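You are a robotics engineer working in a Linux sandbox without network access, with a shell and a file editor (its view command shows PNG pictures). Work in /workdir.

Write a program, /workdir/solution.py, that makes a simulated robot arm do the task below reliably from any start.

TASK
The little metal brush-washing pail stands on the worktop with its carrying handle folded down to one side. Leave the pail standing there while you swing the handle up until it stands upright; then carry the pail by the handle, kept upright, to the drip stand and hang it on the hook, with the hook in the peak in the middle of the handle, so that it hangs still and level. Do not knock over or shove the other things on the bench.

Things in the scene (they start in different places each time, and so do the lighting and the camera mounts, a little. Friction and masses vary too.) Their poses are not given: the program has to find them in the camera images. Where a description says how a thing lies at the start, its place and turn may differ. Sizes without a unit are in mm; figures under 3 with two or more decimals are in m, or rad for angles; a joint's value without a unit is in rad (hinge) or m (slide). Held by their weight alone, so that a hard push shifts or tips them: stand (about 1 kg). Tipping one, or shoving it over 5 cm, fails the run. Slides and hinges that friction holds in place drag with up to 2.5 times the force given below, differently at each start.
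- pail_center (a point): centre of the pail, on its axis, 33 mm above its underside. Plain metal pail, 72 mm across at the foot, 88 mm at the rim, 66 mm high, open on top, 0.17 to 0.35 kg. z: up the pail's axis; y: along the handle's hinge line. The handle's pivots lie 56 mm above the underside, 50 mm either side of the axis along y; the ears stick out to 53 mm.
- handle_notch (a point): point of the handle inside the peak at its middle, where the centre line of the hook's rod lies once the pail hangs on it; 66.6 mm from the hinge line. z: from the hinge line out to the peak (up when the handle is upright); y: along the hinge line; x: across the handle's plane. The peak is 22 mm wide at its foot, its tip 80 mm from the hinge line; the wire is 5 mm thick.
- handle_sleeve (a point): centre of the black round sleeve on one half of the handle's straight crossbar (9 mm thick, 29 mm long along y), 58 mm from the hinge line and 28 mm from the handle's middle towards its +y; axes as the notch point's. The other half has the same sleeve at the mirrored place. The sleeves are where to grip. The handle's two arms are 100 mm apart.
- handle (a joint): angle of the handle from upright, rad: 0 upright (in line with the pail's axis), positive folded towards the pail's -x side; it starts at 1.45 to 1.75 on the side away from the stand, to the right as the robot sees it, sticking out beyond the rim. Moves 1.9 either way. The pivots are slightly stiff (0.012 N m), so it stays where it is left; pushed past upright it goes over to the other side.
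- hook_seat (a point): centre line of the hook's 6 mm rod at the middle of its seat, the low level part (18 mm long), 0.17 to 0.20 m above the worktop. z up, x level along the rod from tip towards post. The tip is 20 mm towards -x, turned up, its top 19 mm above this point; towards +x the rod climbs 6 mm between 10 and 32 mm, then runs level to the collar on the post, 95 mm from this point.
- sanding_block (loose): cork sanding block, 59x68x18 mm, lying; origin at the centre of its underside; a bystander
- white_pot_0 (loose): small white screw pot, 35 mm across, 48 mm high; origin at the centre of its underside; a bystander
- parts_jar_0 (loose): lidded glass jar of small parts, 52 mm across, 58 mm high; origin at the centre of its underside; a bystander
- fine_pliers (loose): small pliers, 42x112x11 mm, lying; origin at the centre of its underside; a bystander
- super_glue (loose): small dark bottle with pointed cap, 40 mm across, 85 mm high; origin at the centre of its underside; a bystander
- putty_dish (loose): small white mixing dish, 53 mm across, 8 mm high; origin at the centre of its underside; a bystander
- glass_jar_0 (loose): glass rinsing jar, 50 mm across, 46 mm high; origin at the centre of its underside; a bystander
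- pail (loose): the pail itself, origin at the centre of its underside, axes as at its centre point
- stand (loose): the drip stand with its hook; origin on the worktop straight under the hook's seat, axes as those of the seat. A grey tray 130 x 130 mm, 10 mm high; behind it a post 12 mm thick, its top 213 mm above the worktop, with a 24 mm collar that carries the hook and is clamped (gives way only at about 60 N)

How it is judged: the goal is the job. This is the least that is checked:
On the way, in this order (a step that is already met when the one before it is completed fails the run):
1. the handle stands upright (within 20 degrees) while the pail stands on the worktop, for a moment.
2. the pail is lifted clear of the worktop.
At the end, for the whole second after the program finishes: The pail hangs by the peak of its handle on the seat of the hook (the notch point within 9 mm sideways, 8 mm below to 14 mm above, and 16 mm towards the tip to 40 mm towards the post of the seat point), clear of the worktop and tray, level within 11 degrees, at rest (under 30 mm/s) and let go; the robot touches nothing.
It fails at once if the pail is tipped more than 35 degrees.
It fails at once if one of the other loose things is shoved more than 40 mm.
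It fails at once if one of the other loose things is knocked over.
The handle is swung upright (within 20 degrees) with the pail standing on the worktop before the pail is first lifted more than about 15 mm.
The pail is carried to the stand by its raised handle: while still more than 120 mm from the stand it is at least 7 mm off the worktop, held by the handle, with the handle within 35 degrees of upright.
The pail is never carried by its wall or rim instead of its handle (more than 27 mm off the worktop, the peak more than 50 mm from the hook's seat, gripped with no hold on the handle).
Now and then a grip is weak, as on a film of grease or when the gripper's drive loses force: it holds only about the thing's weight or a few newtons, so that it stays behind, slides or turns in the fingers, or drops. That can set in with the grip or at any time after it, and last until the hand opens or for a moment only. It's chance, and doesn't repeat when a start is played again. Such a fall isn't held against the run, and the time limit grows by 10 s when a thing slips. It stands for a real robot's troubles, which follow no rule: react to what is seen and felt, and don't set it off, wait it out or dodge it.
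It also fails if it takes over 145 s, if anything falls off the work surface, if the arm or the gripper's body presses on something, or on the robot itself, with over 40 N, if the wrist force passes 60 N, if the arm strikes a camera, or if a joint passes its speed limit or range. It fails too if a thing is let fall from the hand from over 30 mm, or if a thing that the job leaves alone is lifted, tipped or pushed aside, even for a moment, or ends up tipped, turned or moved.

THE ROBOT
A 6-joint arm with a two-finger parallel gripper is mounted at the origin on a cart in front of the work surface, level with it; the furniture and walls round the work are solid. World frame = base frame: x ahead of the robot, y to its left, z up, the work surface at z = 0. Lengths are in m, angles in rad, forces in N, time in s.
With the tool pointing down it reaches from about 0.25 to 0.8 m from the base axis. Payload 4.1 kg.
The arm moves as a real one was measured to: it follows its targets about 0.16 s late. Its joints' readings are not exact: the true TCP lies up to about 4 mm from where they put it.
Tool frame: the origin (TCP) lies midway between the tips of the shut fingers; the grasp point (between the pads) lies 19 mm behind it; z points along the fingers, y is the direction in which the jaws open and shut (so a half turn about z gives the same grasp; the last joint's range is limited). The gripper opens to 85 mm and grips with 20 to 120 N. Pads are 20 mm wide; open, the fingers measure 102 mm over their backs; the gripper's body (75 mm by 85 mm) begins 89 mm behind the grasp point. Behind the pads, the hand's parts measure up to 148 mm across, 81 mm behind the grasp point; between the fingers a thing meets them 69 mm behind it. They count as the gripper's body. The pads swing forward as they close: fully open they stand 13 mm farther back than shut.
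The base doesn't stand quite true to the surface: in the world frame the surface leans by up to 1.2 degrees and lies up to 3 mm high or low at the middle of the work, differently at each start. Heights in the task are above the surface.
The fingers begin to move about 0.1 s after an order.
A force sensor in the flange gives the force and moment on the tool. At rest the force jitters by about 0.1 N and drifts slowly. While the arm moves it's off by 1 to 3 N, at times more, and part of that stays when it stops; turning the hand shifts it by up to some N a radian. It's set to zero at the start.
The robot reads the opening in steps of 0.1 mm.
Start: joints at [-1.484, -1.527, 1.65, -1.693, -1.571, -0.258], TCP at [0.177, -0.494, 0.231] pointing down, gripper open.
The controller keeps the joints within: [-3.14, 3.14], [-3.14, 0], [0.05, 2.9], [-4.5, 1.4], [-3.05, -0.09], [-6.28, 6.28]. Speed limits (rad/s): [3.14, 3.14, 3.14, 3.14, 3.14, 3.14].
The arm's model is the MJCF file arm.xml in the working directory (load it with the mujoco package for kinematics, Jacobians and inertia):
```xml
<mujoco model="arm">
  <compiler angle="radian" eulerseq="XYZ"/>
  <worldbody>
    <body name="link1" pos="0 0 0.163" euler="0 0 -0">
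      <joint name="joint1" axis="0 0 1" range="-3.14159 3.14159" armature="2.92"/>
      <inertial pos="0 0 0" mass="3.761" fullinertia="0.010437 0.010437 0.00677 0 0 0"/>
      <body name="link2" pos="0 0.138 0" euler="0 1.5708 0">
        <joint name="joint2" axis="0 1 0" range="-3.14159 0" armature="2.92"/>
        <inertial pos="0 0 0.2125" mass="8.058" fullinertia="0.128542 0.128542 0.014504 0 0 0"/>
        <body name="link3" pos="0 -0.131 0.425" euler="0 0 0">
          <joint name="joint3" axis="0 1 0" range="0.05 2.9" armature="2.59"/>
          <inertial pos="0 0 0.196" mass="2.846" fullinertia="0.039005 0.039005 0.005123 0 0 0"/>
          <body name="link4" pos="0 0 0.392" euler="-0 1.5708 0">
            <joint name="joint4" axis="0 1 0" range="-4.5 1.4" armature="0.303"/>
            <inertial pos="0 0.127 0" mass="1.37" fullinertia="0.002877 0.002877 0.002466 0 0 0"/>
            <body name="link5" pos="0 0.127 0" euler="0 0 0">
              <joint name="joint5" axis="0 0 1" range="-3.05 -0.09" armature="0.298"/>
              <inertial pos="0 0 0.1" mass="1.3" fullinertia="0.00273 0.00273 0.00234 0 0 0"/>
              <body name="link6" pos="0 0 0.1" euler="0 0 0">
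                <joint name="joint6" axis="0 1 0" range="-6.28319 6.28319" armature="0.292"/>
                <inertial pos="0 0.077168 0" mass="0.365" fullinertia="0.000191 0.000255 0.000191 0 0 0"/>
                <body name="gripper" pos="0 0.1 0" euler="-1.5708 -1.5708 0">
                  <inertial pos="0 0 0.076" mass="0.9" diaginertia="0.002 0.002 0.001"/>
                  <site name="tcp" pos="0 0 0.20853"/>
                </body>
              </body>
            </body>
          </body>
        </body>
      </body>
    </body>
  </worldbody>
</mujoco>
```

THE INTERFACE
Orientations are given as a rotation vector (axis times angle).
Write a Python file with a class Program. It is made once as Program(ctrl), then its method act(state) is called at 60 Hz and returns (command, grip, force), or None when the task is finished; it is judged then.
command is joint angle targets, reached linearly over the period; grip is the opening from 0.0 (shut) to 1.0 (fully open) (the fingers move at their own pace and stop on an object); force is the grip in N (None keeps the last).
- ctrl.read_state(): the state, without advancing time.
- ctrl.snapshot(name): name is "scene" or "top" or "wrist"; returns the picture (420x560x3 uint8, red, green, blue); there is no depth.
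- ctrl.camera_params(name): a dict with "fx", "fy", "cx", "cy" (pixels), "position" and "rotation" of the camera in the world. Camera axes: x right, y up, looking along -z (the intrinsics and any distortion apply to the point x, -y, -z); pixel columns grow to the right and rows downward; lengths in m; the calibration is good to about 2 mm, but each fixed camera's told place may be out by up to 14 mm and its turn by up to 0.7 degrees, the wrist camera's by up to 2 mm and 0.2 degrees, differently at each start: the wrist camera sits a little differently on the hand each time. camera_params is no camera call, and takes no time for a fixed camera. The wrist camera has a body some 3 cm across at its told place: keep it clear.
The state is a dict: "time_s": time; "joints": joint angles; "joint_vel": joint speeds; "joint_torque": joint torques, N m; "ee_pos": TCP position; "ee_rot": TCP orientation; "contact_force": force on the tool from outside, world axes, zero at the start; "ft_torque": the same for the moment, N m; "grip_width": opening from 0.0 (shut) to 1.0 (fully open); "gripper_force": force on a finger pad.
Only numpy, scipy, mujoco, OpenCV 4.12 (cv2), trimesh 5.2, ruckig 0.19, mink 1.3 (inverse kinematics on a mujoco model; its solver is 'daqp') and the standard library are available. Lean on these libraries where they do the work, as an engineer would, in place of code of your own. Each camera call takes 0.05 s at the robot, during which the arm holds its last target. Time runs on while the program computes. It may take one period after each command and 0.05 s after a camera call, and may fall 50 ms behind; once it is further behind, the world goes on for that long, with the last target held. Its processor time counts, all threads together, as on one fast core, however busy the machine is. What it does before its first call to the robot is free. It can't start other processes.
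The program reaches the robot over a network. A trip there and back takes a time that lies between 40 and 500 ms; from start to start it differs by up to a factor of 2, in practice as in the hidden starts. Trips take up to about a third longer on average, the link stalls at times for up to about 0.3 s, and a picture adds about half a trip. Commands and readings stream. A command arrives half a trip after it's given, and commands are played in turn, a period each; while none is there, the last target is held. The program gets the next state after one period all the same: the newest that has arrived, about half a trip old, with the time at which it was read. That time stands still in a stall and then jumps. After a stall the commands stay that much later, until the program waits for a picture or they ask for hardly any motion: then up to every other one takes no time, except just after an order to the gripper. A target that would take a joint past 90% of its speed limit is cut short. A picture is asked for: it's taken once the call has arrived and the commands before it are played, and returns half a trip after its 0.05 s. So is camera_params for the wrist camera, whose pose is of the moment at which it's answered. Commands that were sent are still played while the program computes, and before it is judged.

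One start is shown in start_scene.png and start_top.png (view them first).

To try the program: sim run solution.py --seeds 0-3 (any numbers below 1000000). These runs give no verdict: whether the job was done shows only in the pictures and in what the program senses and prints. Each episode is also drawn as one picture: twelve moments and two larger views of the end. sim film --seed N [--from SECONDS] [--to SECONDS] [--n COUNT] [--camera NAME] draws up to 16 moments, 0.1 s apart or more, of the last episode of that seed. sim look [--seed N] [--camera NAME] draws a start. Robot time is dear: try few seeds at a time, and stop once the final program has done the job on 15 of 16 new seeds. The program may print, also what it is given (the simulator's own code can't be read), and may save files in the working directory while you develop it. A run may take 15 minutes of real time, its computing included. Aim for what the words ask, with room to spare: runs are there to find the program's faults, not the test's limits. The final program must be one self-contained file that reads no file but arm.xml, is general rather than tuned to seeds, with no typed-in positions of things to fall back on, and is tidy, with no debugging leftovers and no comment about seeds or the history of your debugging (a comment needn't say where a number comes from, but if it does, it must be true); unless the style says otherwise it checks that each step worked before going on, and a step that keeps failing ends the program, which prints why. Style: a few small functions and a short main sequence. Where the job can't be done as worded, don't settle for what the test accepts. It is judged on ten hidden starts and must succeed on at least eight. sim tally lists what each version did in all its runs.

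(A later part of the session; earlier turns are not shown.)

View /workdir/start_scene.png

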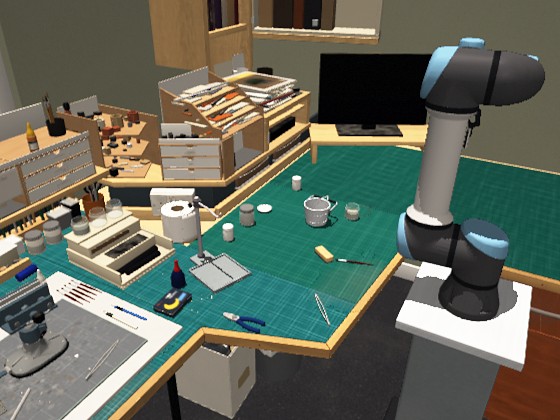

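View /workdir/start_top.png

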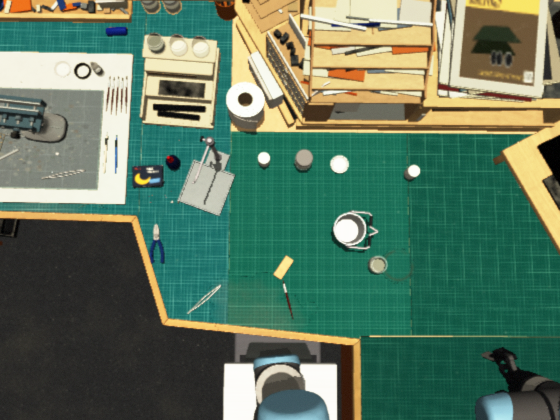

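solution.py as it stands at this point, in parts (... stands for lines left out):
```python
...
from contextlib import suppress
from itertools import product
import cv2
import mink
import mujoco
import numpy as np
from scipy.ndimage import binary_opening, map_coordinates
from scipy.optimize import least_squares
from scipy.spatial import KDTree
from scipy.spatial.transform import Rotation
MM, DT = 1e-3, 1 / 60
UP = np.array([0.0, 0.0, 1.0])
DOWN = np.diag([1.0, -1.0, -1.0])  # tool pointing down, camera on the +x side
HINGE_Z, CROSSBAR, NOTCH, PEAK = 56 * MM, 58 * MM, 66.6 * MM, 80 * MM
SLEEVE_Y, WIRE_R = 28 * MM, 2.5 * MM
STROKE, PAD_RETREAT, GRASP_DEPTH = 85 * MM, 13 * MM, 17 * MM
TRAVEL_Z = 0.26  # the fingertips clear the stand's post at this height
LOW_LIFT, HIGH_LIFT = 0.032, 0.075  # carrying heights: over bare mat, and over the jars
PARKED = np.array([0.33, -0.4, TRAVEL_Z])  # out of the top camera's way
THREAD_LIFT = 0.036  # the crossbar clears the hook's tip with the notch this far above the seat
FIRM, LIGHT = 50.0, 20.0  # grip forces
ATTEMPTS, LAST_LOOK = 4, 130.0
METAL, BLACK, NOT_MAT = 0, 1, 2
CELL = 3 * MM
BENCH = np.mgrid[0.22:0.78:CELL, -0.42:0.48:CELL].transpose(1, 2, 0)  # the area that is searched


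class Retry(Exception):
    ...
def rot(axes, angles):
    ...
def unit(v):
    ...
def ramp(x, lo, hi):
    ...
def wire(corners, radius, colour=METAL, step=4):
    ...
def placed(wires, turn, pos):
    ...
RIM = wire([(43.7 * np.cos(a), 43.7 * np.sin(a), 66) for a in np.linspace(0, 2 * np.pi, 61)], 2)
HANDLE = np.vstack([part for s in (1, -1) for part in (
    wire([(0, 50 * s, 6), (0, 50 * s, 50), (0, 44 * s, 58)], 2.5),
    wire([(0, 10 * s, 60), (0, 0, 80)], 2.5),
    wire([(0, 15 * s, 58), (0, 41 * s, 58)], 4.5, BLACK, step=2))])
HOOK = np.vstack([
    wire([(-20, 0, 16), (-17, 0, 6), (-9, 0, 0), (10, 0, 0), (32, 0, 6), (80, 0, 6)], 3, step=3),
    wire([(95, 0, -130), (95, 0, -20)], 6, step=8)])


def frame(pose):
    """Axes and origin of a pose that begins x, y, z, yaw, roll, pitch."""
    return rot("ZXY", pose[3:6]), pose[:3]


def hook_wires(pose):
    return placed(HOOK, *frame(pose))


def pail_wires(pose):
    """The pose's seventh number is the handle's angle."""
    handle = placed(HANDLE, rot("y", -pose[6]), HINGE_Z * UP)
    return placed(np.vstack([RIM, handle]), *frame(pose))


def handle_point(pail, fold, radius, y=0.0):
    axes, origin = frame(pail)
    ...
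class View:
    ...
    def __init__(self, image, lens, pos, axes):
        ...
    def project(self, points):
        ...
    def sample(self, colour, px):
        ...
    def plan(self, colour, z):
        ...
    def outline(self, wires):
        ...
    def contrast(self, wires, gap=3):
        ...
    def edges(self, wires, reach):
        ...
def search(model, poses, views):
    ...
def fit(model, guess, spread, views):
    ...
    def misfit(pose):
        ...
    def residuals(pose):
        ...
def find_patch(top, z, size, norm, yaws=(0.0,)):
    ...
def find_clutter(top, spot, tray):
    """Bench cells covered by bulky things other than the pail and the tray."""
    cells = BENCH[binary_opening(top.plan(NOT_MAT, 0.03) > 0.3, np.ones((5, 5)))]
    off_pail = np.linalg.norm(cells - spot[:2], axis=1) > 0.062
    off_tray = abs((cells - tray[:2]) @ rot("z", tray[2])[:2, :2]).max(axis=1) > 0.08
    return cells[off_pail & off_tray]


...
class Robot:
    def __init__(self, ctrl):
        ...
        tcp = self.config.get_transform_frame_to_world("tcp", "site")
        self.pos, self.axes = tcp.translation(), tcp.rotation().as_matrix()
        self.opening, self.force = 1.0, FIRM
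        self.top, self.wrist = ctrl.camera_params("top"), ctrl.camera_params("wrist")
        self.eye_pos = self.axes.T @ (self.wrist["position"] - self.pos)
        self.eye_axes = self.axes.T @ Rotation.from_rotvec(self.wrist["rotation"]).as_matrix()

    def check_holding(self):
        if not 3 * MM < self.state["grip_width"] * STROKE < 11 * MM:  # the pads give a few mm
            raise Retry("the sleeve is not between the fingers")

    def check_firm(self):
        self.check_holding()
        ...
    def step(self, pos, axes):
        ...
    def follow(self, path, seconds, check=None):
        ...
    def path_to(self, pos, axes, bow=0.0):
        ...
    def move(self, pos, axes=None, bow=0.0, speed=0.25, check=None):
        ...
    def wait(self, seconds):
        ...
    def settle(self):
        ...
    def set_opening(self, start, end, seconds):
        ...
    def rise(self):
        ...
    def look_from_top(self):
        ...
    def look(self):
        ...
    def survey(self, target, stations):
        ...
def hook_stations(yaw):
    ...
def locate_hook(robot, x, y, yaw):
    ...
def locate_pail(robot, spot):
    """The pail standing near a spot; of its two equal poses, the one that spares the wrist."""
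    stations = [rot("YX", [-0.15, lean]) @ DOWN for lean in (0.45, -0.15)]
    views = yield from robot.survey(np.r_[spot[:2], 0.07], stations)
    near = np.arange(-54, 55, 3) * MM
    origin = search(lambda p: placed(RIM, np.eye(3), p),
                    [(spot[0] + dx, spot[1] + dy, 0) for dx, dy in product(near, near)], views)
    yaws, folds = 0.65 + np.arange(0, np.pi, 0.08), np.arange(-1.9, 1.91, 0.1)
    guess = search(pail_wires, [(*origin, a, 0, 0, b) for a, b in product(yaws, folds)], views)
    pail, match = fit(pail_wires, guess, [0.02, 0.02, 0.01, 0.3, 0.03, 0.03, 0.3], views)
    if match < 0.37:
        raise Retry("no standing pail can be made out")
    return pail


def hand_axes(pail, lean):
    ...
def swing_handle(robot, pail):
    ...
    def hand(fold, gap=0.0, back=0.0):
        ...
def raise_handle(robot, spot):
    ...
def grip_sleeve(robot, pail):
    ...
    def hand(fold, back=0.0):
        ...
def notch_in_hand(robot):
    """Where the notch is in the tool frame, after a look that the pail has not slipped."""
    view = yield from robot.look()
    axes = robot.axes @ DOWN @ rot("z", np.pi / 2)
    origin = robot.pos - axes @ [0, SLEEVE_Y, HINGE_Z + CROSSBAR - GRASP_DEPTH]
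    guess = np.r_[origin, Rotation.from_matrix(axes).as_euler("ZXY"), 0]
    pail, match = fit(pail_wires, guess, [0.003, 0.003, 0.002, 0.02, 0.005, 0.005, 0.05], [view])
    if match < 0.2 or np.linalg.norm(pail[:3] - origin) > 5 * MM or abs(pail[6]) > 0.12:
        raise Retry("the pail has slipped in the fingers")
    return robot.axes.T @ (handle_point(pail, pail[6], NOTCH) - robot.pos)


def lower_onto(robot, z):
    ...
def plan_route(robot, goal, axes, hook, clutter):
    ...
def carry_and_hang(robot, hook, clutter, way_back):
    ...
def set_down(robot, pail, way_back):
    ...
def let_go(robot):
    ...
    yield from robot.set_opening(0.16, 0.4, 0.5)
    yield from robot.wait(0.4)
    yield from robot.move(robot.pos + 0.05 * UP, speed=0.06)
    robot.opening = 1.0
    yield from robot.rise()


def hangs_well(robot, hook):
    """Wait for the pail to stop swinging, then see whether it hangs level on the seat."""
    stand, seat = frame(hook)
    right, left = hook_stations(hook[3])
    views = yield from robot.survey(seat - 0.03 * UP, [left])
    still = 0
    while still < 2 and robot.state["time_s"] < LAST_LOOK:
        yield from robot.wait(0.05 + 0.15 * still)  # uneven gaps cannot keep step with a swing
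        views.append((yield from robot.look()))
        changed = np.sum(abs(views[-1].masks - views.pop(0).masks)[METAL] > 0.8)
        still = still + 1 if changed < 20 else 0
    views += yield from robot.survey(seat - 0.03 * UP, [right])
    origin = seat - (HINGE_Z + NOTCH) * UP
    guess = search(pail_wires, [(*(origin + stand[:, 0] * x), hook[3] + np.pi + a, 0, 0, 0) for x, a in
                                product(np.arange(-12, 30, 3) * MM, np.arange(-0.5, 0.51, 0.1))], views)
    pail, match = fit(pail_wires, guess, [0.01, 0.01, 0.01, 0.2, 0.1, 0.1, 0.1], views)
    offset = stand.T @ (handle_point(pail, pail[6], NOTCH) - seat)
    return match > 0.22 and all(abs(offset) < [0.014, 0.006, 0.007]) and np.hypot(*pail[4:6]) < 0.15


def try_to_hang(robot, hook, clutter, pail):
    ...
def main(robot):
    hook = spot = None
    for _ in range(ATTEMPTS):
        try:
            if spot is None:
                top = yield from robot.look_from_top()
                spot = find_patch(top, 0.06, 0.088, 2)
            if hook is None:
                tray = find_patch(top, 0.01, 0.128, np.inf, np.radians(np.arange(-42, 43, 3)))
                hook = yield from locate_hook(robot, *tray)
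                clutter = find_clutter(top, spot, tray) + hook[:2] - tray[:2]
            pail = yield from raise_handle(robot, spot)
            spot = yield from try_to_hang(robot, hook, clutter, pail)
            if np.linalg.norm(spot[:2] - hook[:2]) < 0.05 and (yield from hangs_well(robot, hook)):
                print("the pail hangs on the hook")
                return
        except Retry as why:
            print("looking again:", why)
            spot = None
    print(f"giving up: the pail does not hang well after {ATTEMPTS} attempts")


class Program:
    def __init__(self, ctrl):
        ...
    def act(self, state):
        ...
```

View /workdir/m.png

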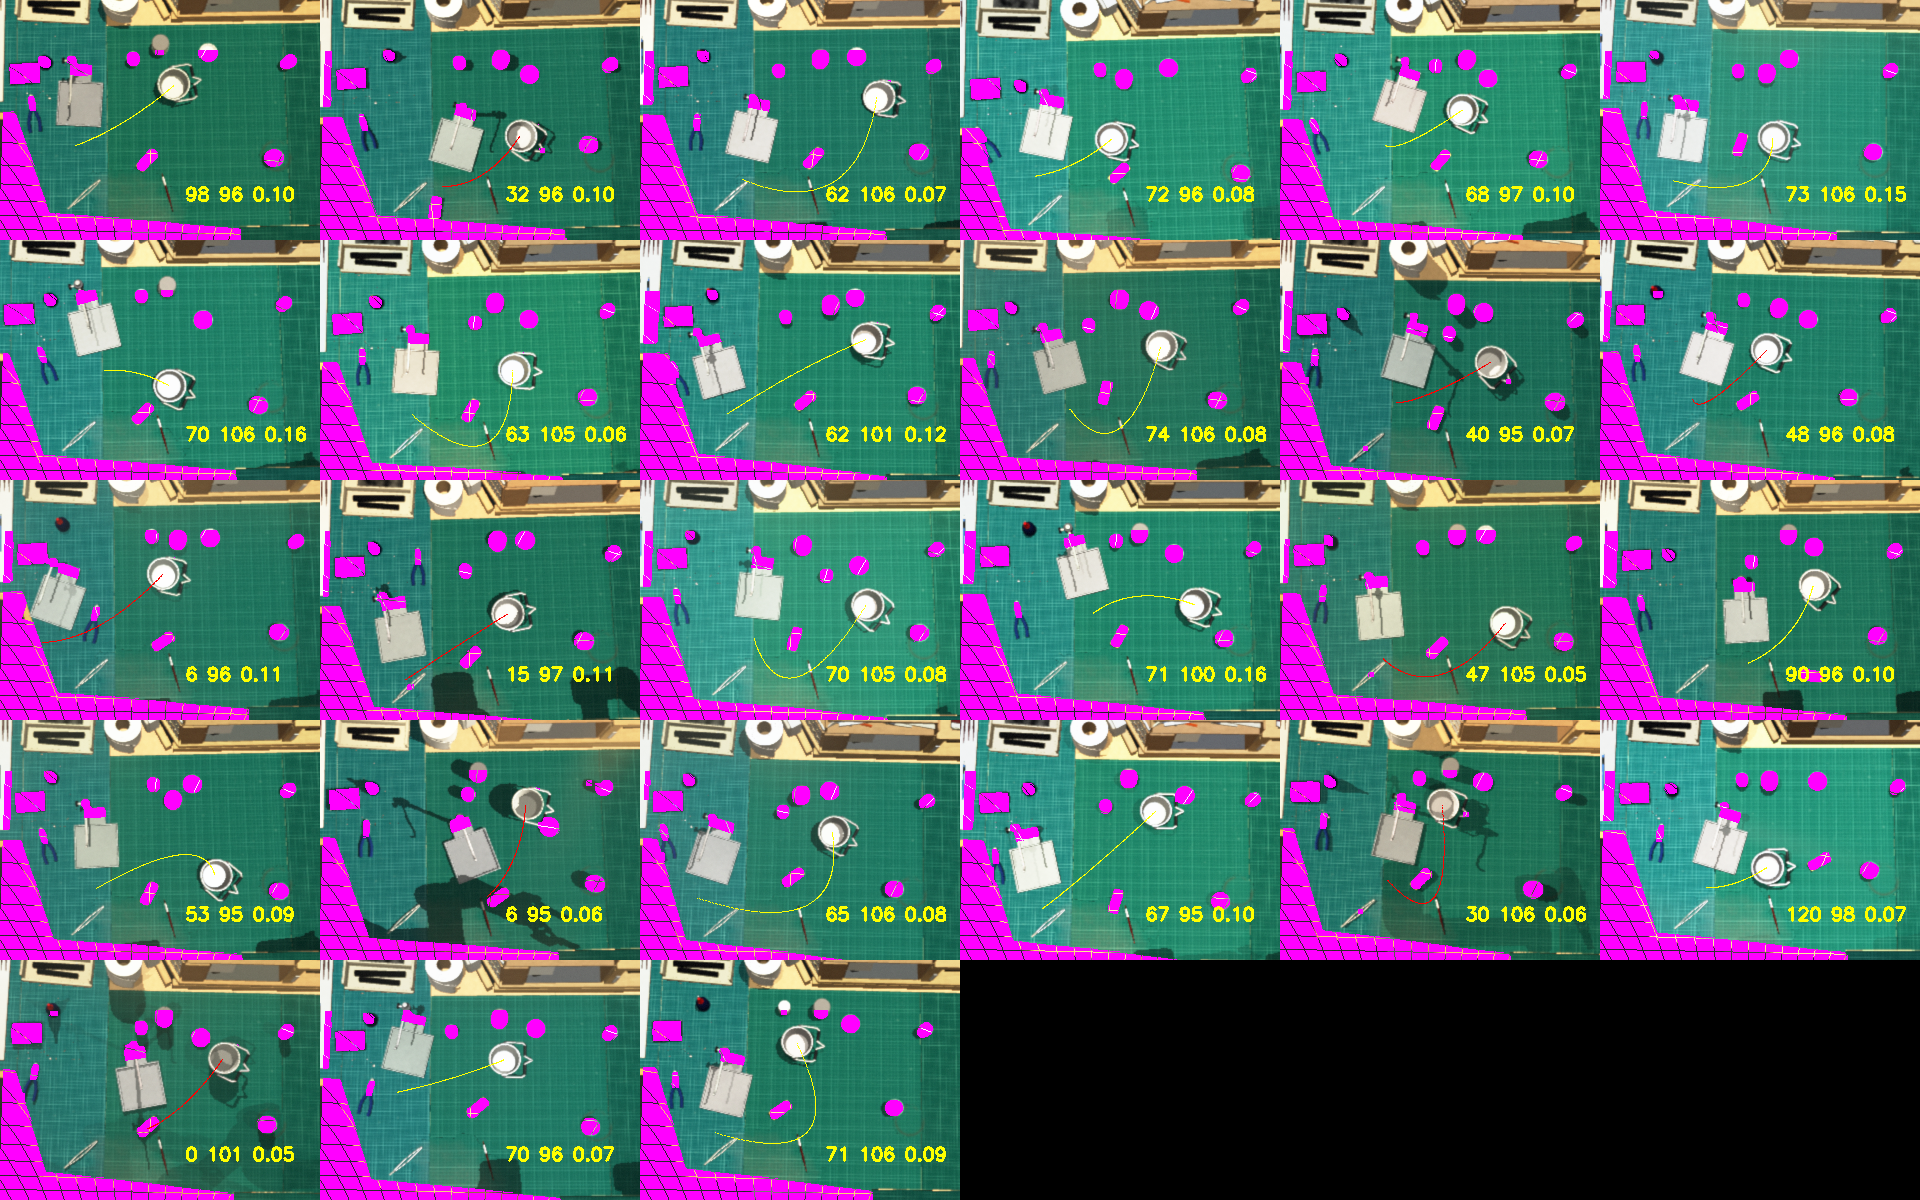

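```bash
cd /workdir; python - <<'E'
s=open('solution.py').read()
s=s.replace("np.ones((5, 5))","np.ones((6, 6))")
s=s.replace('''def hook_wires(pose):
    return placed(HOOK, *frame(pose))
''','''def hook_wires(pose):
    return placed(HOOK, *frame(pose))


def rim_wires(pose):
    return placed(RIM, *frame(pose))
''')
s=s.replace('''    origin = search(lambda p: placed(RIM, np.eye(3), p),
                    [(spot[0] + dx, spot[1] + dy, 0) for dx, dy in product(near, near)], views)
''','''    rim = search(rim_wires, [(x, y, 0, 0, 0, 0) for x, y in product(spot[0] + near, spot[1] + near)], views)
''').replace("[(*origin, a, 0, 0, b) for","[(*rim[:3], a, 0, 0, b) for")
s=s.replace('''    guess = np.r_[origin, Rotation.from_matrix(axes).as_euler("ZXY"), 0]
    pail, match = fit(pail_wires, guess, [0.003, 0.003, 0.002, 0.02, 0.005, 0.005, 0.05], [view])
    if match < 0.2 or''','''    angles = Rotation.from_matrix(axes).as_euler("ZXY")
    guess = search(rim_wires, [(*(origin + shift * axes[:, 1]), *angles, 0)
                               for shift in np.arange(-6, 30) * MM], [view])
    pail, match = fit(pail_wires, guess, [0.003, 0.003, 0.002, 0.02, 0.005, 0.005, 0.05], [view])
    if match < 0.15 or''')
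s=s.replace("ATTEMPTS, LAST_LOOK = 4, 130.0","ATTEMPTS, TIME_LIMIT = 6, 145.0")
s=s.replace('robot.state["time_s"] < LAST_LOOK','robot.time_left() > 15')
s=s.replace('''    def check_holding(self):''','''    def time_left(self):
        return TIME_LIMIT - self.state["time_s"]

    def check_holding(self):''')
s=s.replace('''    return match > 0.22 and all(abs(offset) < [0.014, 0.006, 0.007]) and np.hypot(*pail[4:6]) < 0.15
''','''    tilt = np.degrees(np.hypot(*pail[4:6]))
    if match < 0.22:
        raise Retry("no pail can be made out on the hook")
    if still < 2 or tilt > 8 or any(abs(offset) > [0.014, 0.006, 0.007]):
        raise Retry("the pail does not hang still and level on the seat")
    print(f"done: the pail hangs still, {tilt:.1f} degrees off level, "
          f"its notch {np.linalg.norm(offset) / MM:.1f} mm from the seat")
''').replace("def hangs_well","def confirm_hanging")
s=s.replace('''            if np.linalg.norm(spot[:2] - hook[:2]) < 0.05 and (yield from hangs_well(robot, hook)):
                print("the pail hangs on the hook")
                return
''','''            if np.linalg.norm(spot[:2] - hook[:2]) < 0.05:
                yield from confirm_hanging(robot, hook)
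                return
''')
s=s.replace('''            spot = None
    print(f"giving up: the pail does not hang well after {ATTEMPTS} attempts")''','''            spot = None
        if robot.time_left() < 25:
            break
    print("giving up: out of attempts or time, for the reasons above")''')
open('solution.py','w').write(s)
s=open('dev/wrap.py').read().replace('hangs_well','confirm_hanging').replace('put_back','set_down'); open('dev/wrap.py','w').write(s)
E
cat solution.py
mk(){ (cat solution.py dev/wrap.py; echo "AFTER,NTH,DELAY,DUR,OPEN=$2"; cat dev/inject.py) > $1; }
mk inj_a.py "'notch_in_hand',0,0.0,0.3,8.6"
sim run inj_a.py --seeds 25
```

```text
"""Swing the pail's handle up, carry the pail by it and hang it on the drip stand's hook.

The top camera finds things roughly; wire-frame models fitted to wrist pictures place them.
Motions are generators that yield one command a period and are sent the next state.
"""
from contextlib import suppress
from itertools import product

import cv2
import mink
import mujoco
import numpy as np
from scipy.ndimage import binary_opening, map_coordinates
from scipy.optimize import least_squares
from scipy.spatial import KDTree
from scipy.spatial.transform import Rotation

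MM, DT = 1e-3, 1 / 60
UP = np.array([0.0, 0.0, 1.0])
DOWN = np.diag([1.0, -1.0, -1.0])  # tool pointing down, camera on the +x side

HINGE_Z, CROSSBAR, NOTCH, PEAK = 56 * MM, 58 * MM, 66.6 * MM, 80 * MM
SLEEVE_Y, WIRE_R = 28 * MM, 2.5 * MM
STROKE, PAD_RETREAT, GRASP_DEPTH = 85 * MM, 13 * MM, 17 * MM
TRAVEL_Z = 0.26  # the fingertips clear the stand's post at this height
LOW_LIFT, HIGH_LIFT = 0.032, 0.075  # carrying heights: over bare mat, and over the jars
PARKED = np.array([0.33, -0.4, TRAVEL_Z])  # out of the top camera's way
THREAD_LIFT = 0.036  # the crossbar clears the hook's tip with the notch this far above the seat
FIRM, LIGHT = 50.0, 20.0  # grip forces
ATTEMPTS, TIME_LIMIT = 6, 145.0
METAL, BLACK, NOT_MAT = 0, 1, 2
CELL = 3 * MM
BENCH = np.mgrid[0.22:0.78:CELL, -0.42:0.48:CELL].transpose(1, 2, 0)  # the area that is searched


class Retry(Exception):
    """A step did not work."""


def rot(axes, angles):
    return Rotation.from_euler(axes, angles).as_matrix()


def unit(v):
    return v / (np.linalg.norm(v, axis=-1, keepdims=True) + 1e-12)


def ramp(x, lo, hi):
    return np.clip((x - lo) / (hi - lo), 0, 1)


# ---------------------------------------------------------------- models

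def wire(corners, radius, colour=METAL, step=4):
    """Samples along a round wire given in mm: rows of point, direction, radius, colour."""
    corners = np.array(corners, float)
    rows = []
    for a, b in zip(corners, corners[1:]):
        n = max(1, round(np.linalg.norm(b - a) / step))
        rows += [[*(a + (b - a) * t) * MM, *unit(b - a), radius * MM, colour]
                 for t in (np.arange(n) + 0.5) / n]
    return np.array(rows)


def placed(wires, turn, pos):
    return np.hstack([wires[:, :3] @ turn.T + pos, wires[:, 3:6] @ turn.T, wires[:, 6:]])


RIM = wire([(43.7 * np.cos(a), 43.7 * np.sin(a), 66) for a in np.linspace(0, 2 * np.pi, 61)], 2)
HANDLE = np.vstack([part for s in (1, -1) for part in (
    wire([(0, 50 * s, 6), (0, 50 * s, 50), (0, 44 * s, 58)], 2.5),
    wire([(0, 10 * s, 60), (0, 0, 80)], 2.5),
    wire([(0, 15 * s, 58), (0, 41 * s, 58)], 4.5, BLACK, step=2))])
HOOK = np.vstack([
    wire([(-20, 0, 16), (-17, 0, 6), (-9, 0, 0), (10, 0, 0), (32, 0, 6), (80, 0, 6)], 3, step=3),
    wire([(95, 0, -130), (95, 0, -20)], 6, step=8)])


def frame(pose):
    """Axes and origin of a pose that begins x, y, z, yaw, roll, pitch."""
    return rot("ZXY", pose[3:6]), pose[:3]


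def hook_wires(pose):
    return placed(HOOK, *frame(pose))


def rim_wires(pose):
    return placed(RIM, *frame(pose))


def pail_wires(pose):
    """The pose's seventh number is the handle's angle."""
    handle = placed(HANDLE, rot("y", -pose[6]), HINGE_Z * UP)
    return placed(np.vstack([RIM, handle]), *frame(pose))


def handle_point(pail, fold, radius, y=0.0):
    axes, origin = frame(pail)
    return origin + axes @ (HINGE_Z * UP + rot("y", -fold) @ [0, y, radius])


# ---------------------------------------------------------------- vision

class View:
    """A picture, as soft masks (METAL, BLACK, NOT_MAT), and the camera that took it."""

    def __init__(self, image, lens, pos, axes):
        self.focal = np.array([lens["fx"], lens["fy"]])
        self.centre = np.array([lens["cx"], lens["cy"]])
        self.pos, self.axes = pos, axes * [1, -1, -1]
        r, g, b = cv2.split(cv2.GaussianBlur(image.astype(np.float32), (0, 0), 0.6))
        not_green, not_wood = ramp(r / (g + 4), 0.55, 0.85), ramp(b / (r + 4), 0.62, 0.74)
        self.masks = np.stack([not_green * not_wood * ramp(g, 45, 65),
                               ramp((r + 5) / (g + 5), 0.5, 0.8) * ramp(g, 125, 65),
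                               np.maximum(not_green, ramp(b / (g + 4), 1.3, 1.6))])

    def project(self, points):
        p = (points - self.pos) @ self.axes
        return p[..., :2] / p[..., 2:] * self.focal + self.centre

    def sample(self, colour, px):
        layer = np.broadcast_to(colour, px.shape[:-1])
        return map_coordinates(self.masks, [layer, px[..., 1], px[..., 0]], order=1)

    def plan(self, colour, z):
        """A mask redrawn on the cells of BENCH, true for things at height z."""
        return self.sample(colour, self.project(np.insert(BENCH, 2, z, axis=-1)))

    def outline(self, wires):
        """Pixels on both edges of the wires, and the outward direction at each."""
        side = unit(np.cross(wires[..., 3:6], wires[..., :3] - self.pos))
        side = np.stack([side, -side])
        edge = wires[..., :3] + wires[..., 6:7] * side
        px = self.project(edge)
        return px, unit(self.project(edge + MM * side) - px)

    def contrast(self, wires, gap=3):
        px, out = self.outline(wires)
        inside, outside = (self.sample(wires[..., 7], px + s * gap * out) for s in (-1, 1))
        return np.maximum(inside - outside, 0).mean(axis=(0, -1))

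    def edges(self, wires, reach):
        """The edges seen within `reach` pixels of the outline: pixel, direction, found."""
        px, out = self.outline(wires)
        steps = np.arange(-reach - 1, reach + 1.1, 0.5)
        profile = self.sample(wires[:, 7:], px[..., None, :] + steps[:, None] * out[..., None, :])
        drop, steps = np.maximum(profile[..., :-4] - profile[..., 4:], 0), steps[2:-2]
        best = steps[np.argmax(drop * (1 - 0.5 * abs(steps) / reach), -1)]
        drop *= abs(steps - best[..., None]) <= 1.5
        shift = (drop * steps).sum(-1) / (drop.sum(-1) + 1e-9)
        shift -= 0.4 * (wires[:, 7] == METAL)  # bright metal bleeds into its background
        return px + shift[..., None] * out, out, drop.max(-1) > 0.35


def search(model, poses, views):
    """The pose at which the model stands out best."""
    poses = np.array(poses)
    wires = np.array([model(p) for p in poses])
    return poses[np.argmax(sum(v.contrast(wires) for v in views))]


def fit(model, guess, spread, views):
    """Pull the model's outline onto the edges; returns the pose and the share that matches."""
    def misfit(pose):
        wires = model(pose)
        return np.concatenate([((v.outline(wires)[0] - px) * out).sum(-1)[found]
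                               for v, (px, out, found) in zip(views, seen)])

    def residuals(pose):
        return np.r_[np.arctan(3 * misfit(pose) / reach) * reach / 6, (pose - guess) / spread]

    pose = guess
    for reach in (8, 5, 3, 2.5, 2.5):
        seen = [v.edges(model(pose), reach) for v in views]
        pose = least_squares(residuals, pose, x_scale="jac", max_nfev=5).x
    return pose, np.sum(abs(misfit(pose)) < 1.2) / (2 * len(model(pose)) * len(views))


def find_patch(top, z, size, norm, yaws=(0.0,)):
    """The best grey disc (norm 2) or square (norm inf) at height z: x, y and yaw."""
    plan = top.plan(METAL, z)
    offsets = np.mgrid[-40:41, -40:41].transpose(1, 2, 0) * CELL
    candidates = []
    for yaw in yaws:
        beyond = np.linalg.norm(offsets @ rot("z", yaw)[:2, :2], norm, axis=-1) - size / 2
        inside, around = beyond < 0, abs(beyond - 0.014) < 0.009
        score = cv2.filter2D(plan, -1, inside / inside.sum() - around / around.sum())
        candidates.append((score.max(), *BENCH.reshape(-1, 2)[score.argmax()], yaw))
    if max(candidates)[0] < 0.45:
        raise Retry(f"no grey thing {size / MM:.0f} mm across is in sight")
    return np.array(max(candidates)[1:])


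def find_clutter(top, spot, tray):
    """Bench cells covered by bulky things other than the pail and the tray."""
    cells = BENCH[binary_opening(top.plan(NOT_MAT, 0.03) > 0.3, np.ones((6, 6)))]
    off_pail = np.linalg.norm(cells - spot[:2], axis=1) > 0.062
    off_tray = abs((cells - tray[:2]) @ rot("z", tray[2])[:2, :2]).max(axis=1) > 0.08
    return cells[off_pail & off_tray]


# ---------------------------------------------------------------- robot

class Robot:
    def __init__(self, ctrl):
        self.config = mink.Configuration(mujoco.MjModel.from_xml_path("arm.xml"))
        self.task = mink.FrameTask("tcp", "site", position_cost=1.0, orientation_cost=1.0)
        self.ctrl, self.state = ctrl, ctrl.read_state()
        self.config.update(self.state["joints"])
        tcp = self.config.get_transform_frame_to_world("tcp", "site")
        self.pos, self.axes = tcp.translation(), tcp.rotation().as_matrix()
        self.opening, self.force = 1.0, FIRM
        self.top, self.wrist = ctrl.camera_params("top"), ctrl.camera_params("wrist")
        self.eye_pos = self.axes.T @ (self.wrist["position"] - self.pos)
        self.eye_axes = self.axes.T @ Rotation.from_rotvec(self.wrist["rotation"]).as_matrix()

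    def time_left(self):
        return TIME_LIMIT - self.state["time_s"]

    def check_holding(self):
        if not 3 * MM < self.state["grip_width"] * STROKE < 11 * MM:  # the pads give a few mm
            raise Retry("the sleeve is not between the fingers")

    def check_firm(self):
        self.check_holding()
        if self.state["gripper_force"] < FIRM / 3:
            raise Retry("the grip has gone weak")

    def step(self, pos, axes):
        self.pos, self.axes = pos, axes
        self.task.set_target(mink.SE3.from_rotation_and_translation(mink.SO3.from_matrix(axes), pos))
        for _ in range(2):
            self.config.integrate_inplace(mink.solve_ik(self.config, [self.task], 1, "daqp", 1e-5), 1)
        self.state = yield self.config.q.copy(), self.opening, self.force

    def follow(self, path, seconds, check=None):
        """Run along path(0..1) -> (position, axes) with a smooth start and stop."""
        for t in np.linspace(0, 1, round(seconds / DT) + 1)[1:]:
            yield from self.step(*path(t**3 * (10 - 15 * t + 6 * t**2)))
            if check:
                check()

    def path_to(self, pos, axes, bow=0.0):
        """A path from here that turns the hand on the way; `bow` displaces its middle."""
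        start, base = self.pos, self.axes
        turn = Rotation.from_matrix(axes @ base.T).as_rotvec()
        return lambda s: (start + s * (pos - start) + 4 * s * (1 - s) * bow,
                          Rotation.from_rotvec(s * turn).as_matrix() @ base)

    def move(self, pos, axes=None, bow=0.0, speed=0.25, check=None):
        axes = self.axes if axes is None else axes
        distance = np.linalg.norm(pos - self.pos) + np.linalg.norm(bow)
        angle = Rotation.from_matrix(axes @ self.axes.T).magnitude()
        seconds = max(distance / speed, angle / 0.8, 2 * distance**0.5, 0.3)
        yield from self.follow(self.path_to(pos, axes, bow), seconds, check)

    def wait(self, seconds):
        """Hold still; returns the mean force felt."""
        forces = []
        for _ in range(round(seconds / DT)):
            yield from self.step(self.pos, self.axes)
            forces.append(self.state["contact_force"])
        return np.mean(forces, axis=0)

    def settle(self):
        """Hold still until the readings show the arm at its target; returns the force felt then."""
        for _ in range(60):
            yield from self.wait(0.05)
            if np.linalg.norm(self.state["ee_pos"] - self.pos) < 0.7 * MM:
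                break
        return (yield from self.wait(0.3))

    def set_opening(self, start, end, seconds):
        for self.opening in np.linspace(start, end, round(seconds / DT)):
            yield from self.wait(DT)

    def rise(self):
        if self.pos[2] < TRAVEL_Z:
            yield from self.move(np.r_[self.pos[:2], TRAVEL_Z])

    def look_from_top(self):
        yield from self.rise()
        yield from self.move(PARKED, DOWN)
        return View(self.ctrl.snapshot("top"), self.top, self.top["position"],
                    Rotation.from_rotvec(self.top["rotation"]).as_matrix())

    def look(self):
        yield from self.wait(0.45)
        return View(self.ctrl.snapshot("wrist"), self.wrist, self.pos + self.axes @ self.eye_pos,
                    self.axes @ self.eye_axes)

    def survey(self, target, stations):
        """Wrist pictures of a point, one for each tool orientation, from above the stand's height."""
        views = []
        for axes in stations:
            sight = axes @ self.eye_axes @ [0, 0.08, -1]
            ahead = target - axes @ self.eye_pos
            yield from self.move(ahead + sight * (TRAVEL_Z - ahead[2]) / sight[2], axes)
            views.append((yield from self.look()))
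        return views


# ---------------------------------------------------------------- the job

def hook_stations(yaw):
    """From the hook's right and left, the hand turned as it will be when hanging the pail."""
    return [rot("ZYX", [yaw + np.pi / 2, pitch, -0.3]) @ DOWN for pitch in (-0.75, 0.25)]


def locate_hook(robot, x, y, yaw):
    middle = np.array([x, y, 0.17]) + rot("z", yaw) @ [0.03, 0, 0]
    views = yield from robot.survey(middle, hook_stations(yaw))
    near = np.arange(-40, 41, 4) * MM
    guess = search(hook_wires, [(x + dx, y + dy, z, yaw, 0, 0) for dx, dy, z in
                                product(near[::2], near, np.arange(0.16, 0.212, 0.005))], views)
    hook, match = fit(hook_wires, guess, [0.02, 0.02, 0.02, 0.1, 0.01, 0.01], views)
    if match < 0.45:
        raise Retry("the hook cannot be made out")
    return hook


def locate_pail(robot, spot):
    """The pail standing near a spot; of its two equal poses, the one that spares the wrist."""
    stations = [rot("YX", [-0.15, lean]) @ DOWN for lean in (0.45, -0.15)]
    views = yield from robot.survey(np.r_[spot[:2], 0.07], stations)
    near = np.arange(-54, 55, 3) * MM
    rim = search(rim_wires, [(x, y, 0, 0, 0, 0) for x, y in product(spot[0] + near, spot[1] + near)], views)
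    yaws, folds = 0.65 + np.arange(0, np.pi, 0.08), np.arange(-1.9, 1.91, 0.1)
    guess = search(pail_wires, [(*rim[:3], a, 0, 0, b) for a, b in product(yaws, folds)], views)
    pail, match = fit(pail_wires, guess, [0.02, 0.02, 0.01, 0.3, 0.03, 0.03, 0.3], views)
    if match < 0.37:
        raise Retry("no standing pail can be made out")
    return pail


def hand_axes(pail, lean):
    """Jaws across the handle, camera over its far half, hand leaning the way the handle folds."""
    return frame(pail)[0] @ rot("YZ", [-lean, -np.pi / 2]) @ DOWN


def swing_handle(robot, pail):
    """Push the peak round its arc with one pad of the open hand, to a little short of upright.

    The peak gives the longest lever and no twist. The pad slides outwards as it goes, so that
    its friction draws the handle up rather than shoving the pail sideways.
    """
    side = np.sign(pail[6])
    start, end = pail[6], 0.22 * side

    def hand(fold, gap=0.0, back=0.0):
        axes = hand_axes(pail, 0.62 * np.tanh(fold / 0.75))
        overlap = (6 + 5 * abs(fold)) * MM
        offset = [0, -side * (STROKE / 2 - WIRE_R - gap), PAD_RETREAT + overlap - back]
        return handle_point(pail, fold, PEAK) + axes @ offset, axes

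    yield from robot.move(*hand(start, gap=5 * MM, back=0.07))
    yield from robot.move(*hand(start, gap=5 * MM), speed=0.08)
    yield from robot.move(*hand(start), speed=0.01)
    yield from robot.follow(lambda s: hand(start + s * (end - start)), 1 + 1.8 * abs(end - start))
    yield from robot.wait(0.2)
    yield from robot.move(*hand(end, gap=8 * MM), speed=0.02)
    yield from robot.rise()


def raise_handle(robot, spot):
    """Returns the pail once it is seen standing with its handle up."""
    for swings_left in (2, 1, 0):
        pail = yield from locate_pail(robot, spot)
        if abs(pail[6]) < 0.5:
            return pail
        if swings_left:
            yield from swing_handle(robot, pail)
            spot = pail[:2]
    raise Retry("the handle does not stay up")


def grip_sleeve(robot, pail):
    """Grip the near sleeve in line with the handle, then turn the handle fully upright."""
    def hand(fold, back=0.0):
        axes = hand_axes(pail, fold)
        return handle_point(pail, fold, CROSSBAR, SLEEVE_Y) + (GRASP_DEPTH - back) * axes[:, 2], axes

    robot.opening, robot.force = 0.4, FIRM
    yield from robot.move(*hand(pail[6], back=0.06))
    yield from robot.move(*hand(pail[6]), speed=0.08)
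    yield from robot.set_opening(0.4, 0, 1.0)
    yield from robot.wait(1.4)
    robot.check_firm()
    yield from robot.follow(lambda s: hand(pail[6] * (1 - s)), 0.3 + 4 * abs(pail[6]))
    yield from robot.wait(0.3)


def notch_in_hand(robot):
    """Where the notch is in the tool frame, after a look that the pail has not slipped."""
    view = yield from robot.look()
    axes = robot.axes @ DOWN @ rot("z", np.pi / 2)
    origin = robot.pos - axes @ [0, SLEEVE_Y, HINGE_Z + CROSSBAR - GRASP_DEPTH]
    angles = Rotation.from_matrix(axes).as_euler("ZXY")
    guess = search(rim_wires, [(*(origin + shift * axes[:, 1]), *angles, 0)
                               for shift in np.arange(-6, 30) * MM], [view])
    pail, match = fit(pail_wires, guess, [0.003, 0.003, 0.002, 0.02, 0.005, 0.005, 0.05], [view])
    if match < 0.15 or np.linalg.norm(pail[:3] - origin) > 5 * MM or abs(pail[6]) > 0.12:
        raise Retry("the pail has slipped in the fingers")
    return robot.axes.T @ (handle_point(pail, pail[6], NOTCH) - robot.pos)


def lower_onto(robot, z):
    """Lower the pail, ever slower towards hand height z, until something carries it."""
    hanging = yield from robot.settle()
    too_low = False
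    while not too_low:
        speed = 2.5 * MM + 0.5 * max(robot.pos[2] - z, 0)
        yield from robot.step(robot.pos - speed * DT * UP, robot.axes)
        robot.check_holding()
        too_low = robot.pos[2] < z - 12 * MM
        if too_low or robot.state["contact_force"][2] - hanging[2] > 4:
            yield from robot.move(np.r_[robot.pos[:2], robot.state["ee_pos"][2] - 0.3 * MM])
            if (yield from robot.settle())[2] - hanging[2] > 1:
                return
    raise Retry("nothing takes the pail's weight")


def plan_route(robot, goal, axes, hook, clutter):
    """The bow that keeps the pail off the hook and farthest from the clutter; and whether it is clear."""
    s = np.linspace(0, 1, 40)
    straight = np.array([p + SLEEVE_Y * a[:, 0] for p, a in map(robot.path_to(goal, axes), s)])
    bows = np.array(list(product(*[np.linspace(-0.16, 0.16, 33)] * 2, [0])))
    routes = (straight + 4 * (s * (1 - s))[:, None] * bows[:, None])[..., :2]
    room, hook_room = (KDTree(points).query(routes)[0].min(axis=1)
                       for points in (clutter, hook_wires(hook)[:, :2]))
    best = np.argmax(np.minimum(room, 0.07) + 10 * np.minimum(hook_room - 0.095, 0)
                     - 0.08 * np.linalg.norm(bows, axis=1))
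    return bows[best], room[best] > 0.05


def carry_and_hang(robot, hook, clutter, way_back):
    """Carry the pail round to the hook, thread the handle over its tip and seat the peak.

    It travels low where it can, since a pail that slips from high up topples. `way_back`
    collects the moves that lead back to a place where it can be set down.
    """
    stand, seat = frame(hook)
    axes = rot("z", hook[3] + np.pi / 2) @ DOWN
    front = seat + stand @ [-0.125, -SLEEVE_Y, 0]
    bow, clear = plan_route(robot, front, axes, hook, clutter)
    front[2] = robot.pos[2] + (LOW_LIFT if clear else HIGH_LIFT)

    yield from robot.move(np.r_[robot.pos[:2], front[2]], speed=0.06, check=robot.check_firm)
    yield from notch_in_hand(robot)
    if not clear:
        way_back.append((robot.pos, robot.axes, bow))
    yield from robot.move(front, axes, bow, 0.1, robot.check_firm if clear else robot.check_holding)
    seated = seat - axes @ (yield from notch_in_hand(robot))
    robot.check_firm()
    way_back.append((front, axes))
    for short in (0.045, 0.0):
        yield from robot.move(seated + stand @ [-short, 0, THREAD_LIFT], speed=0.1, check=robot.check_holding)
        way_back.append((robot.pos, axes))
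    yield from lower_onto(robot, seated[2])


def set_down(robot, pail, way_back):
    """Stand a pail that is still in the fingers back on the worktop."""
    robot.check_holding()
    for move in reversed(way_back):
        yield from robot.move(*move, speed=0.1, check=robot.check_holding)
    standing = pail[2] + HINGE_Z + CROSSBAR - GRASP_DEPTH
    if robot.pos[2] > standing + 4 * MM:
        robot.force = LIGHT  # the sleeve slides before the hand can press hard
        yield from lower_onto(robot, standing)


def let_go(robot):
    """Ease the fingers open, so that they steady the pail as it settles, and leave upwards."""
    yield from robot.set_opening(0.08, 0.16, 1.0)
    yield from robot.set_opening(0.16, 0.4, 0.5)
    yield from robot.wait(0.4)
    yield from robot.move(robot.pos + 0.05 * UP, speed=0.06)
    robot.opening = 1.0
    yield from robot.rise()


def confirm_hanging(robot, hook):
    """Wait for the pail to stop swinging, then see whether it hangs level on the seat."""
    stand, seat = frame(hook)
    right, left = hook_stations(hook[3])
    views = yield from robot.survey(seat - 0.03 * UP, [left])
    still = 0
    while still < 2 and robot.time_left() > 15:
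        yield from robot.wait(0.05 + 0.15 * still)  # uneven gaps cannot keep step with a swing
        views.append((yield from robot.look()))
        changed = np.sum(abs(views[-1].masks - views.pop(0).masks)[METAL] > 0.8)
        still = still + 1 if changed < 20 else 0
    views += yield from robot.survey(seat - 0.03 * UP, [right])
    origin = seat - (HINGE_Z + NOTCH) * UP
    guess = search(pail_wires, [(*(origin + stand[:, 0] * x), hook[3] + np.pi + a, 0, 0, 0) for x, a in
                                product(np.arange(-12, 30, 3) * MM, np.arange(-0.5, 0.51, 0.1))], views)
    pail, match = fit(pail_wires, guess, [0.01, 0.01, 0.01, 0.2, 0.1, 0.1, 0.1], views)
    offset = stand.T @ (handle_point(pail, pail[6], NOTCH) - seat)
    tilt = np.degrees(np.hypot(*pail[4:6]))
    if match < 0.22:
        raise Retry("no pail can be made out on the hook")
    if still < 2 or tilt > 8 or any(abs(offset) > [0.014, 0.006, 0.007]):
        raise Retry("the pail does not hang still and level on the seat")
    print(f"done: the pail hangs still, {tilt:.1f} degrees off level, "
          f"its notch {np.linalg.norm(offset) / MM:.1f} mm from the seat")


def try_to_hang(robot, hook, clutter, pail):
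    """One go at hanging the pail, which is set down if that fails; returns where it left the hand."""
    if np.linalg.norm(pail[:2] - hook[:2]) < 0.085:
        raise Retry("the pail stands under the hook, where the hand does not fit")
    way_back = []
    try:
        yield from grip_sleeve(robot, pail)
        yield from carry_and_hang(robot, hook, clutter, way_back)
    except Retry as why:
        print("starting again:", why)
        with suppress(Retry):
            yield from set_down(robot, pail, way_back)
    spot = robot.state["ee_pos"] + SLEEVE_Y * robot.axes[:, 0]
    yield from let_go(robot)
    return spot


def main(robot):
    hook = spot = None
    for _ in range(ATTEMPTS):
        try:
            if spot is None:
                top = yield from robot.look_from_top()
                spot = find_patch(top, 0.06, 0.088, 2)
            if hook is None:
                tray = find_patch(top, 0.01, 0.128, np.inf, np.radians(np.arange(-42, 43, 3)))
                hook = yield from locate_hook(robot, *tray)
                clutter = find_clutter(top, spot, tray) + hook[:2] - tray[:2]
            pail = yield from raise_handle(robot, spot)
            spot = yield from try_to_hang(robot, hook, clutter, pail)
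            if np.linalg.norm(spot[:2] - hook[:2]) < 0.05:
                yield from confirm_hanging(robot, hook)
                return
        except Retry as why:
            print("looking again:", why)
            spot = None
        if robot.time_left() < 25:
            break
    print("giving up: out of attempts or time, for the reasons above")


class Program:
    def __init__(self, ctrl):
        self.job = main(Robot(ctrl))
        self.started = False

    def act(self, state):
        try:
            command = self.job.send(state if self.started else None)
        except StopIteration:
            return None
        self.started = True
        return command
seed 25: ran (77.94 s, 4.53 s of it while the program computed)
  peaks (forces smoothed over 0.04 s; joint_speed as a share of its limit): {'wrist_N': 45.06, 'joint_speed': 0.62}
  printed:
    7.87 fit hook_wires [534.7  48.8 176.4] [ 0.212 -0.007  0.014] match 0.88 d [-1.3 -0.2  1.4]
    13.6 fit pail_wires [ 613.5 -188.8   -0.1] [1.128 0.008 0.001 1.484] match 0.66 d [ 0.5  0.2 -0.1]
    25.09 fit pail_wires [ 613.4 -188.5   -0.8] [ 1.125  0.015 -0.004  0.203] match 0.52 d [-0.1  0.4 -0.8]
    33.2 INJECT [ 0.5893 -0.1774  0.1717]
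    33.63 fit pail_wires [ 596.1 -178.4   74.9] [ 1.117  0.016 -0.003 -0.015] match 0.25 d [1.7 1.  0.3]
    33.63 notch_in_hand RETRY the pail has slipped in the fingers
    33.63 carry_and_hang RETRY the pail has slipped in the fingers
    starting again: the pail has slipped in the fingers
    45.29 fit pail_wires [ 571.8 -168.6    0. ] [ 1.135  0.012 -0.    -0.011] match 0.52 d [-0.9 -0.1  0. ]
    54.02 fit pail_wires [ 571.9 -168.1   74.4] [ 1.118  0.012  0.    -0.018] match 0.40 d [-0.7  0.9 -0.7]
    54.02 notch_in_hand [ 28.1  -1.7 -24.9]
    57.84 fit pail_wires [412.   22.6  75.2] [-2.94   0.001  0.    -0.017] match 0.40 d [-0.3 -1.  -0.2]
    57.84 notch_in_hand [ 28.2  -1.6 -25.4]
    75.76 fit pail_wires [533.4  47.7  51.3] [ 3.352  0.012 -0.023 -0.013] match 0.39 d [-1.3 -1.1 -2.5]
    done: the pail hangs still, 1.5 degrees off level, its notch 2.6 mm from the seat
    data/r_4448_401.pkl swing_handle@13.6 grip_sleeve@25.1 set_down@33.6 lower_onto@33.6 let_go@38.8 grip_sleeve@45.3 lower_onto@59.7 let_go@66.9 confirm_hanging@70.2 min q3 1.11
seed 25 drawn, picture: /workdir/pics/film_23_25.png
1 run
```

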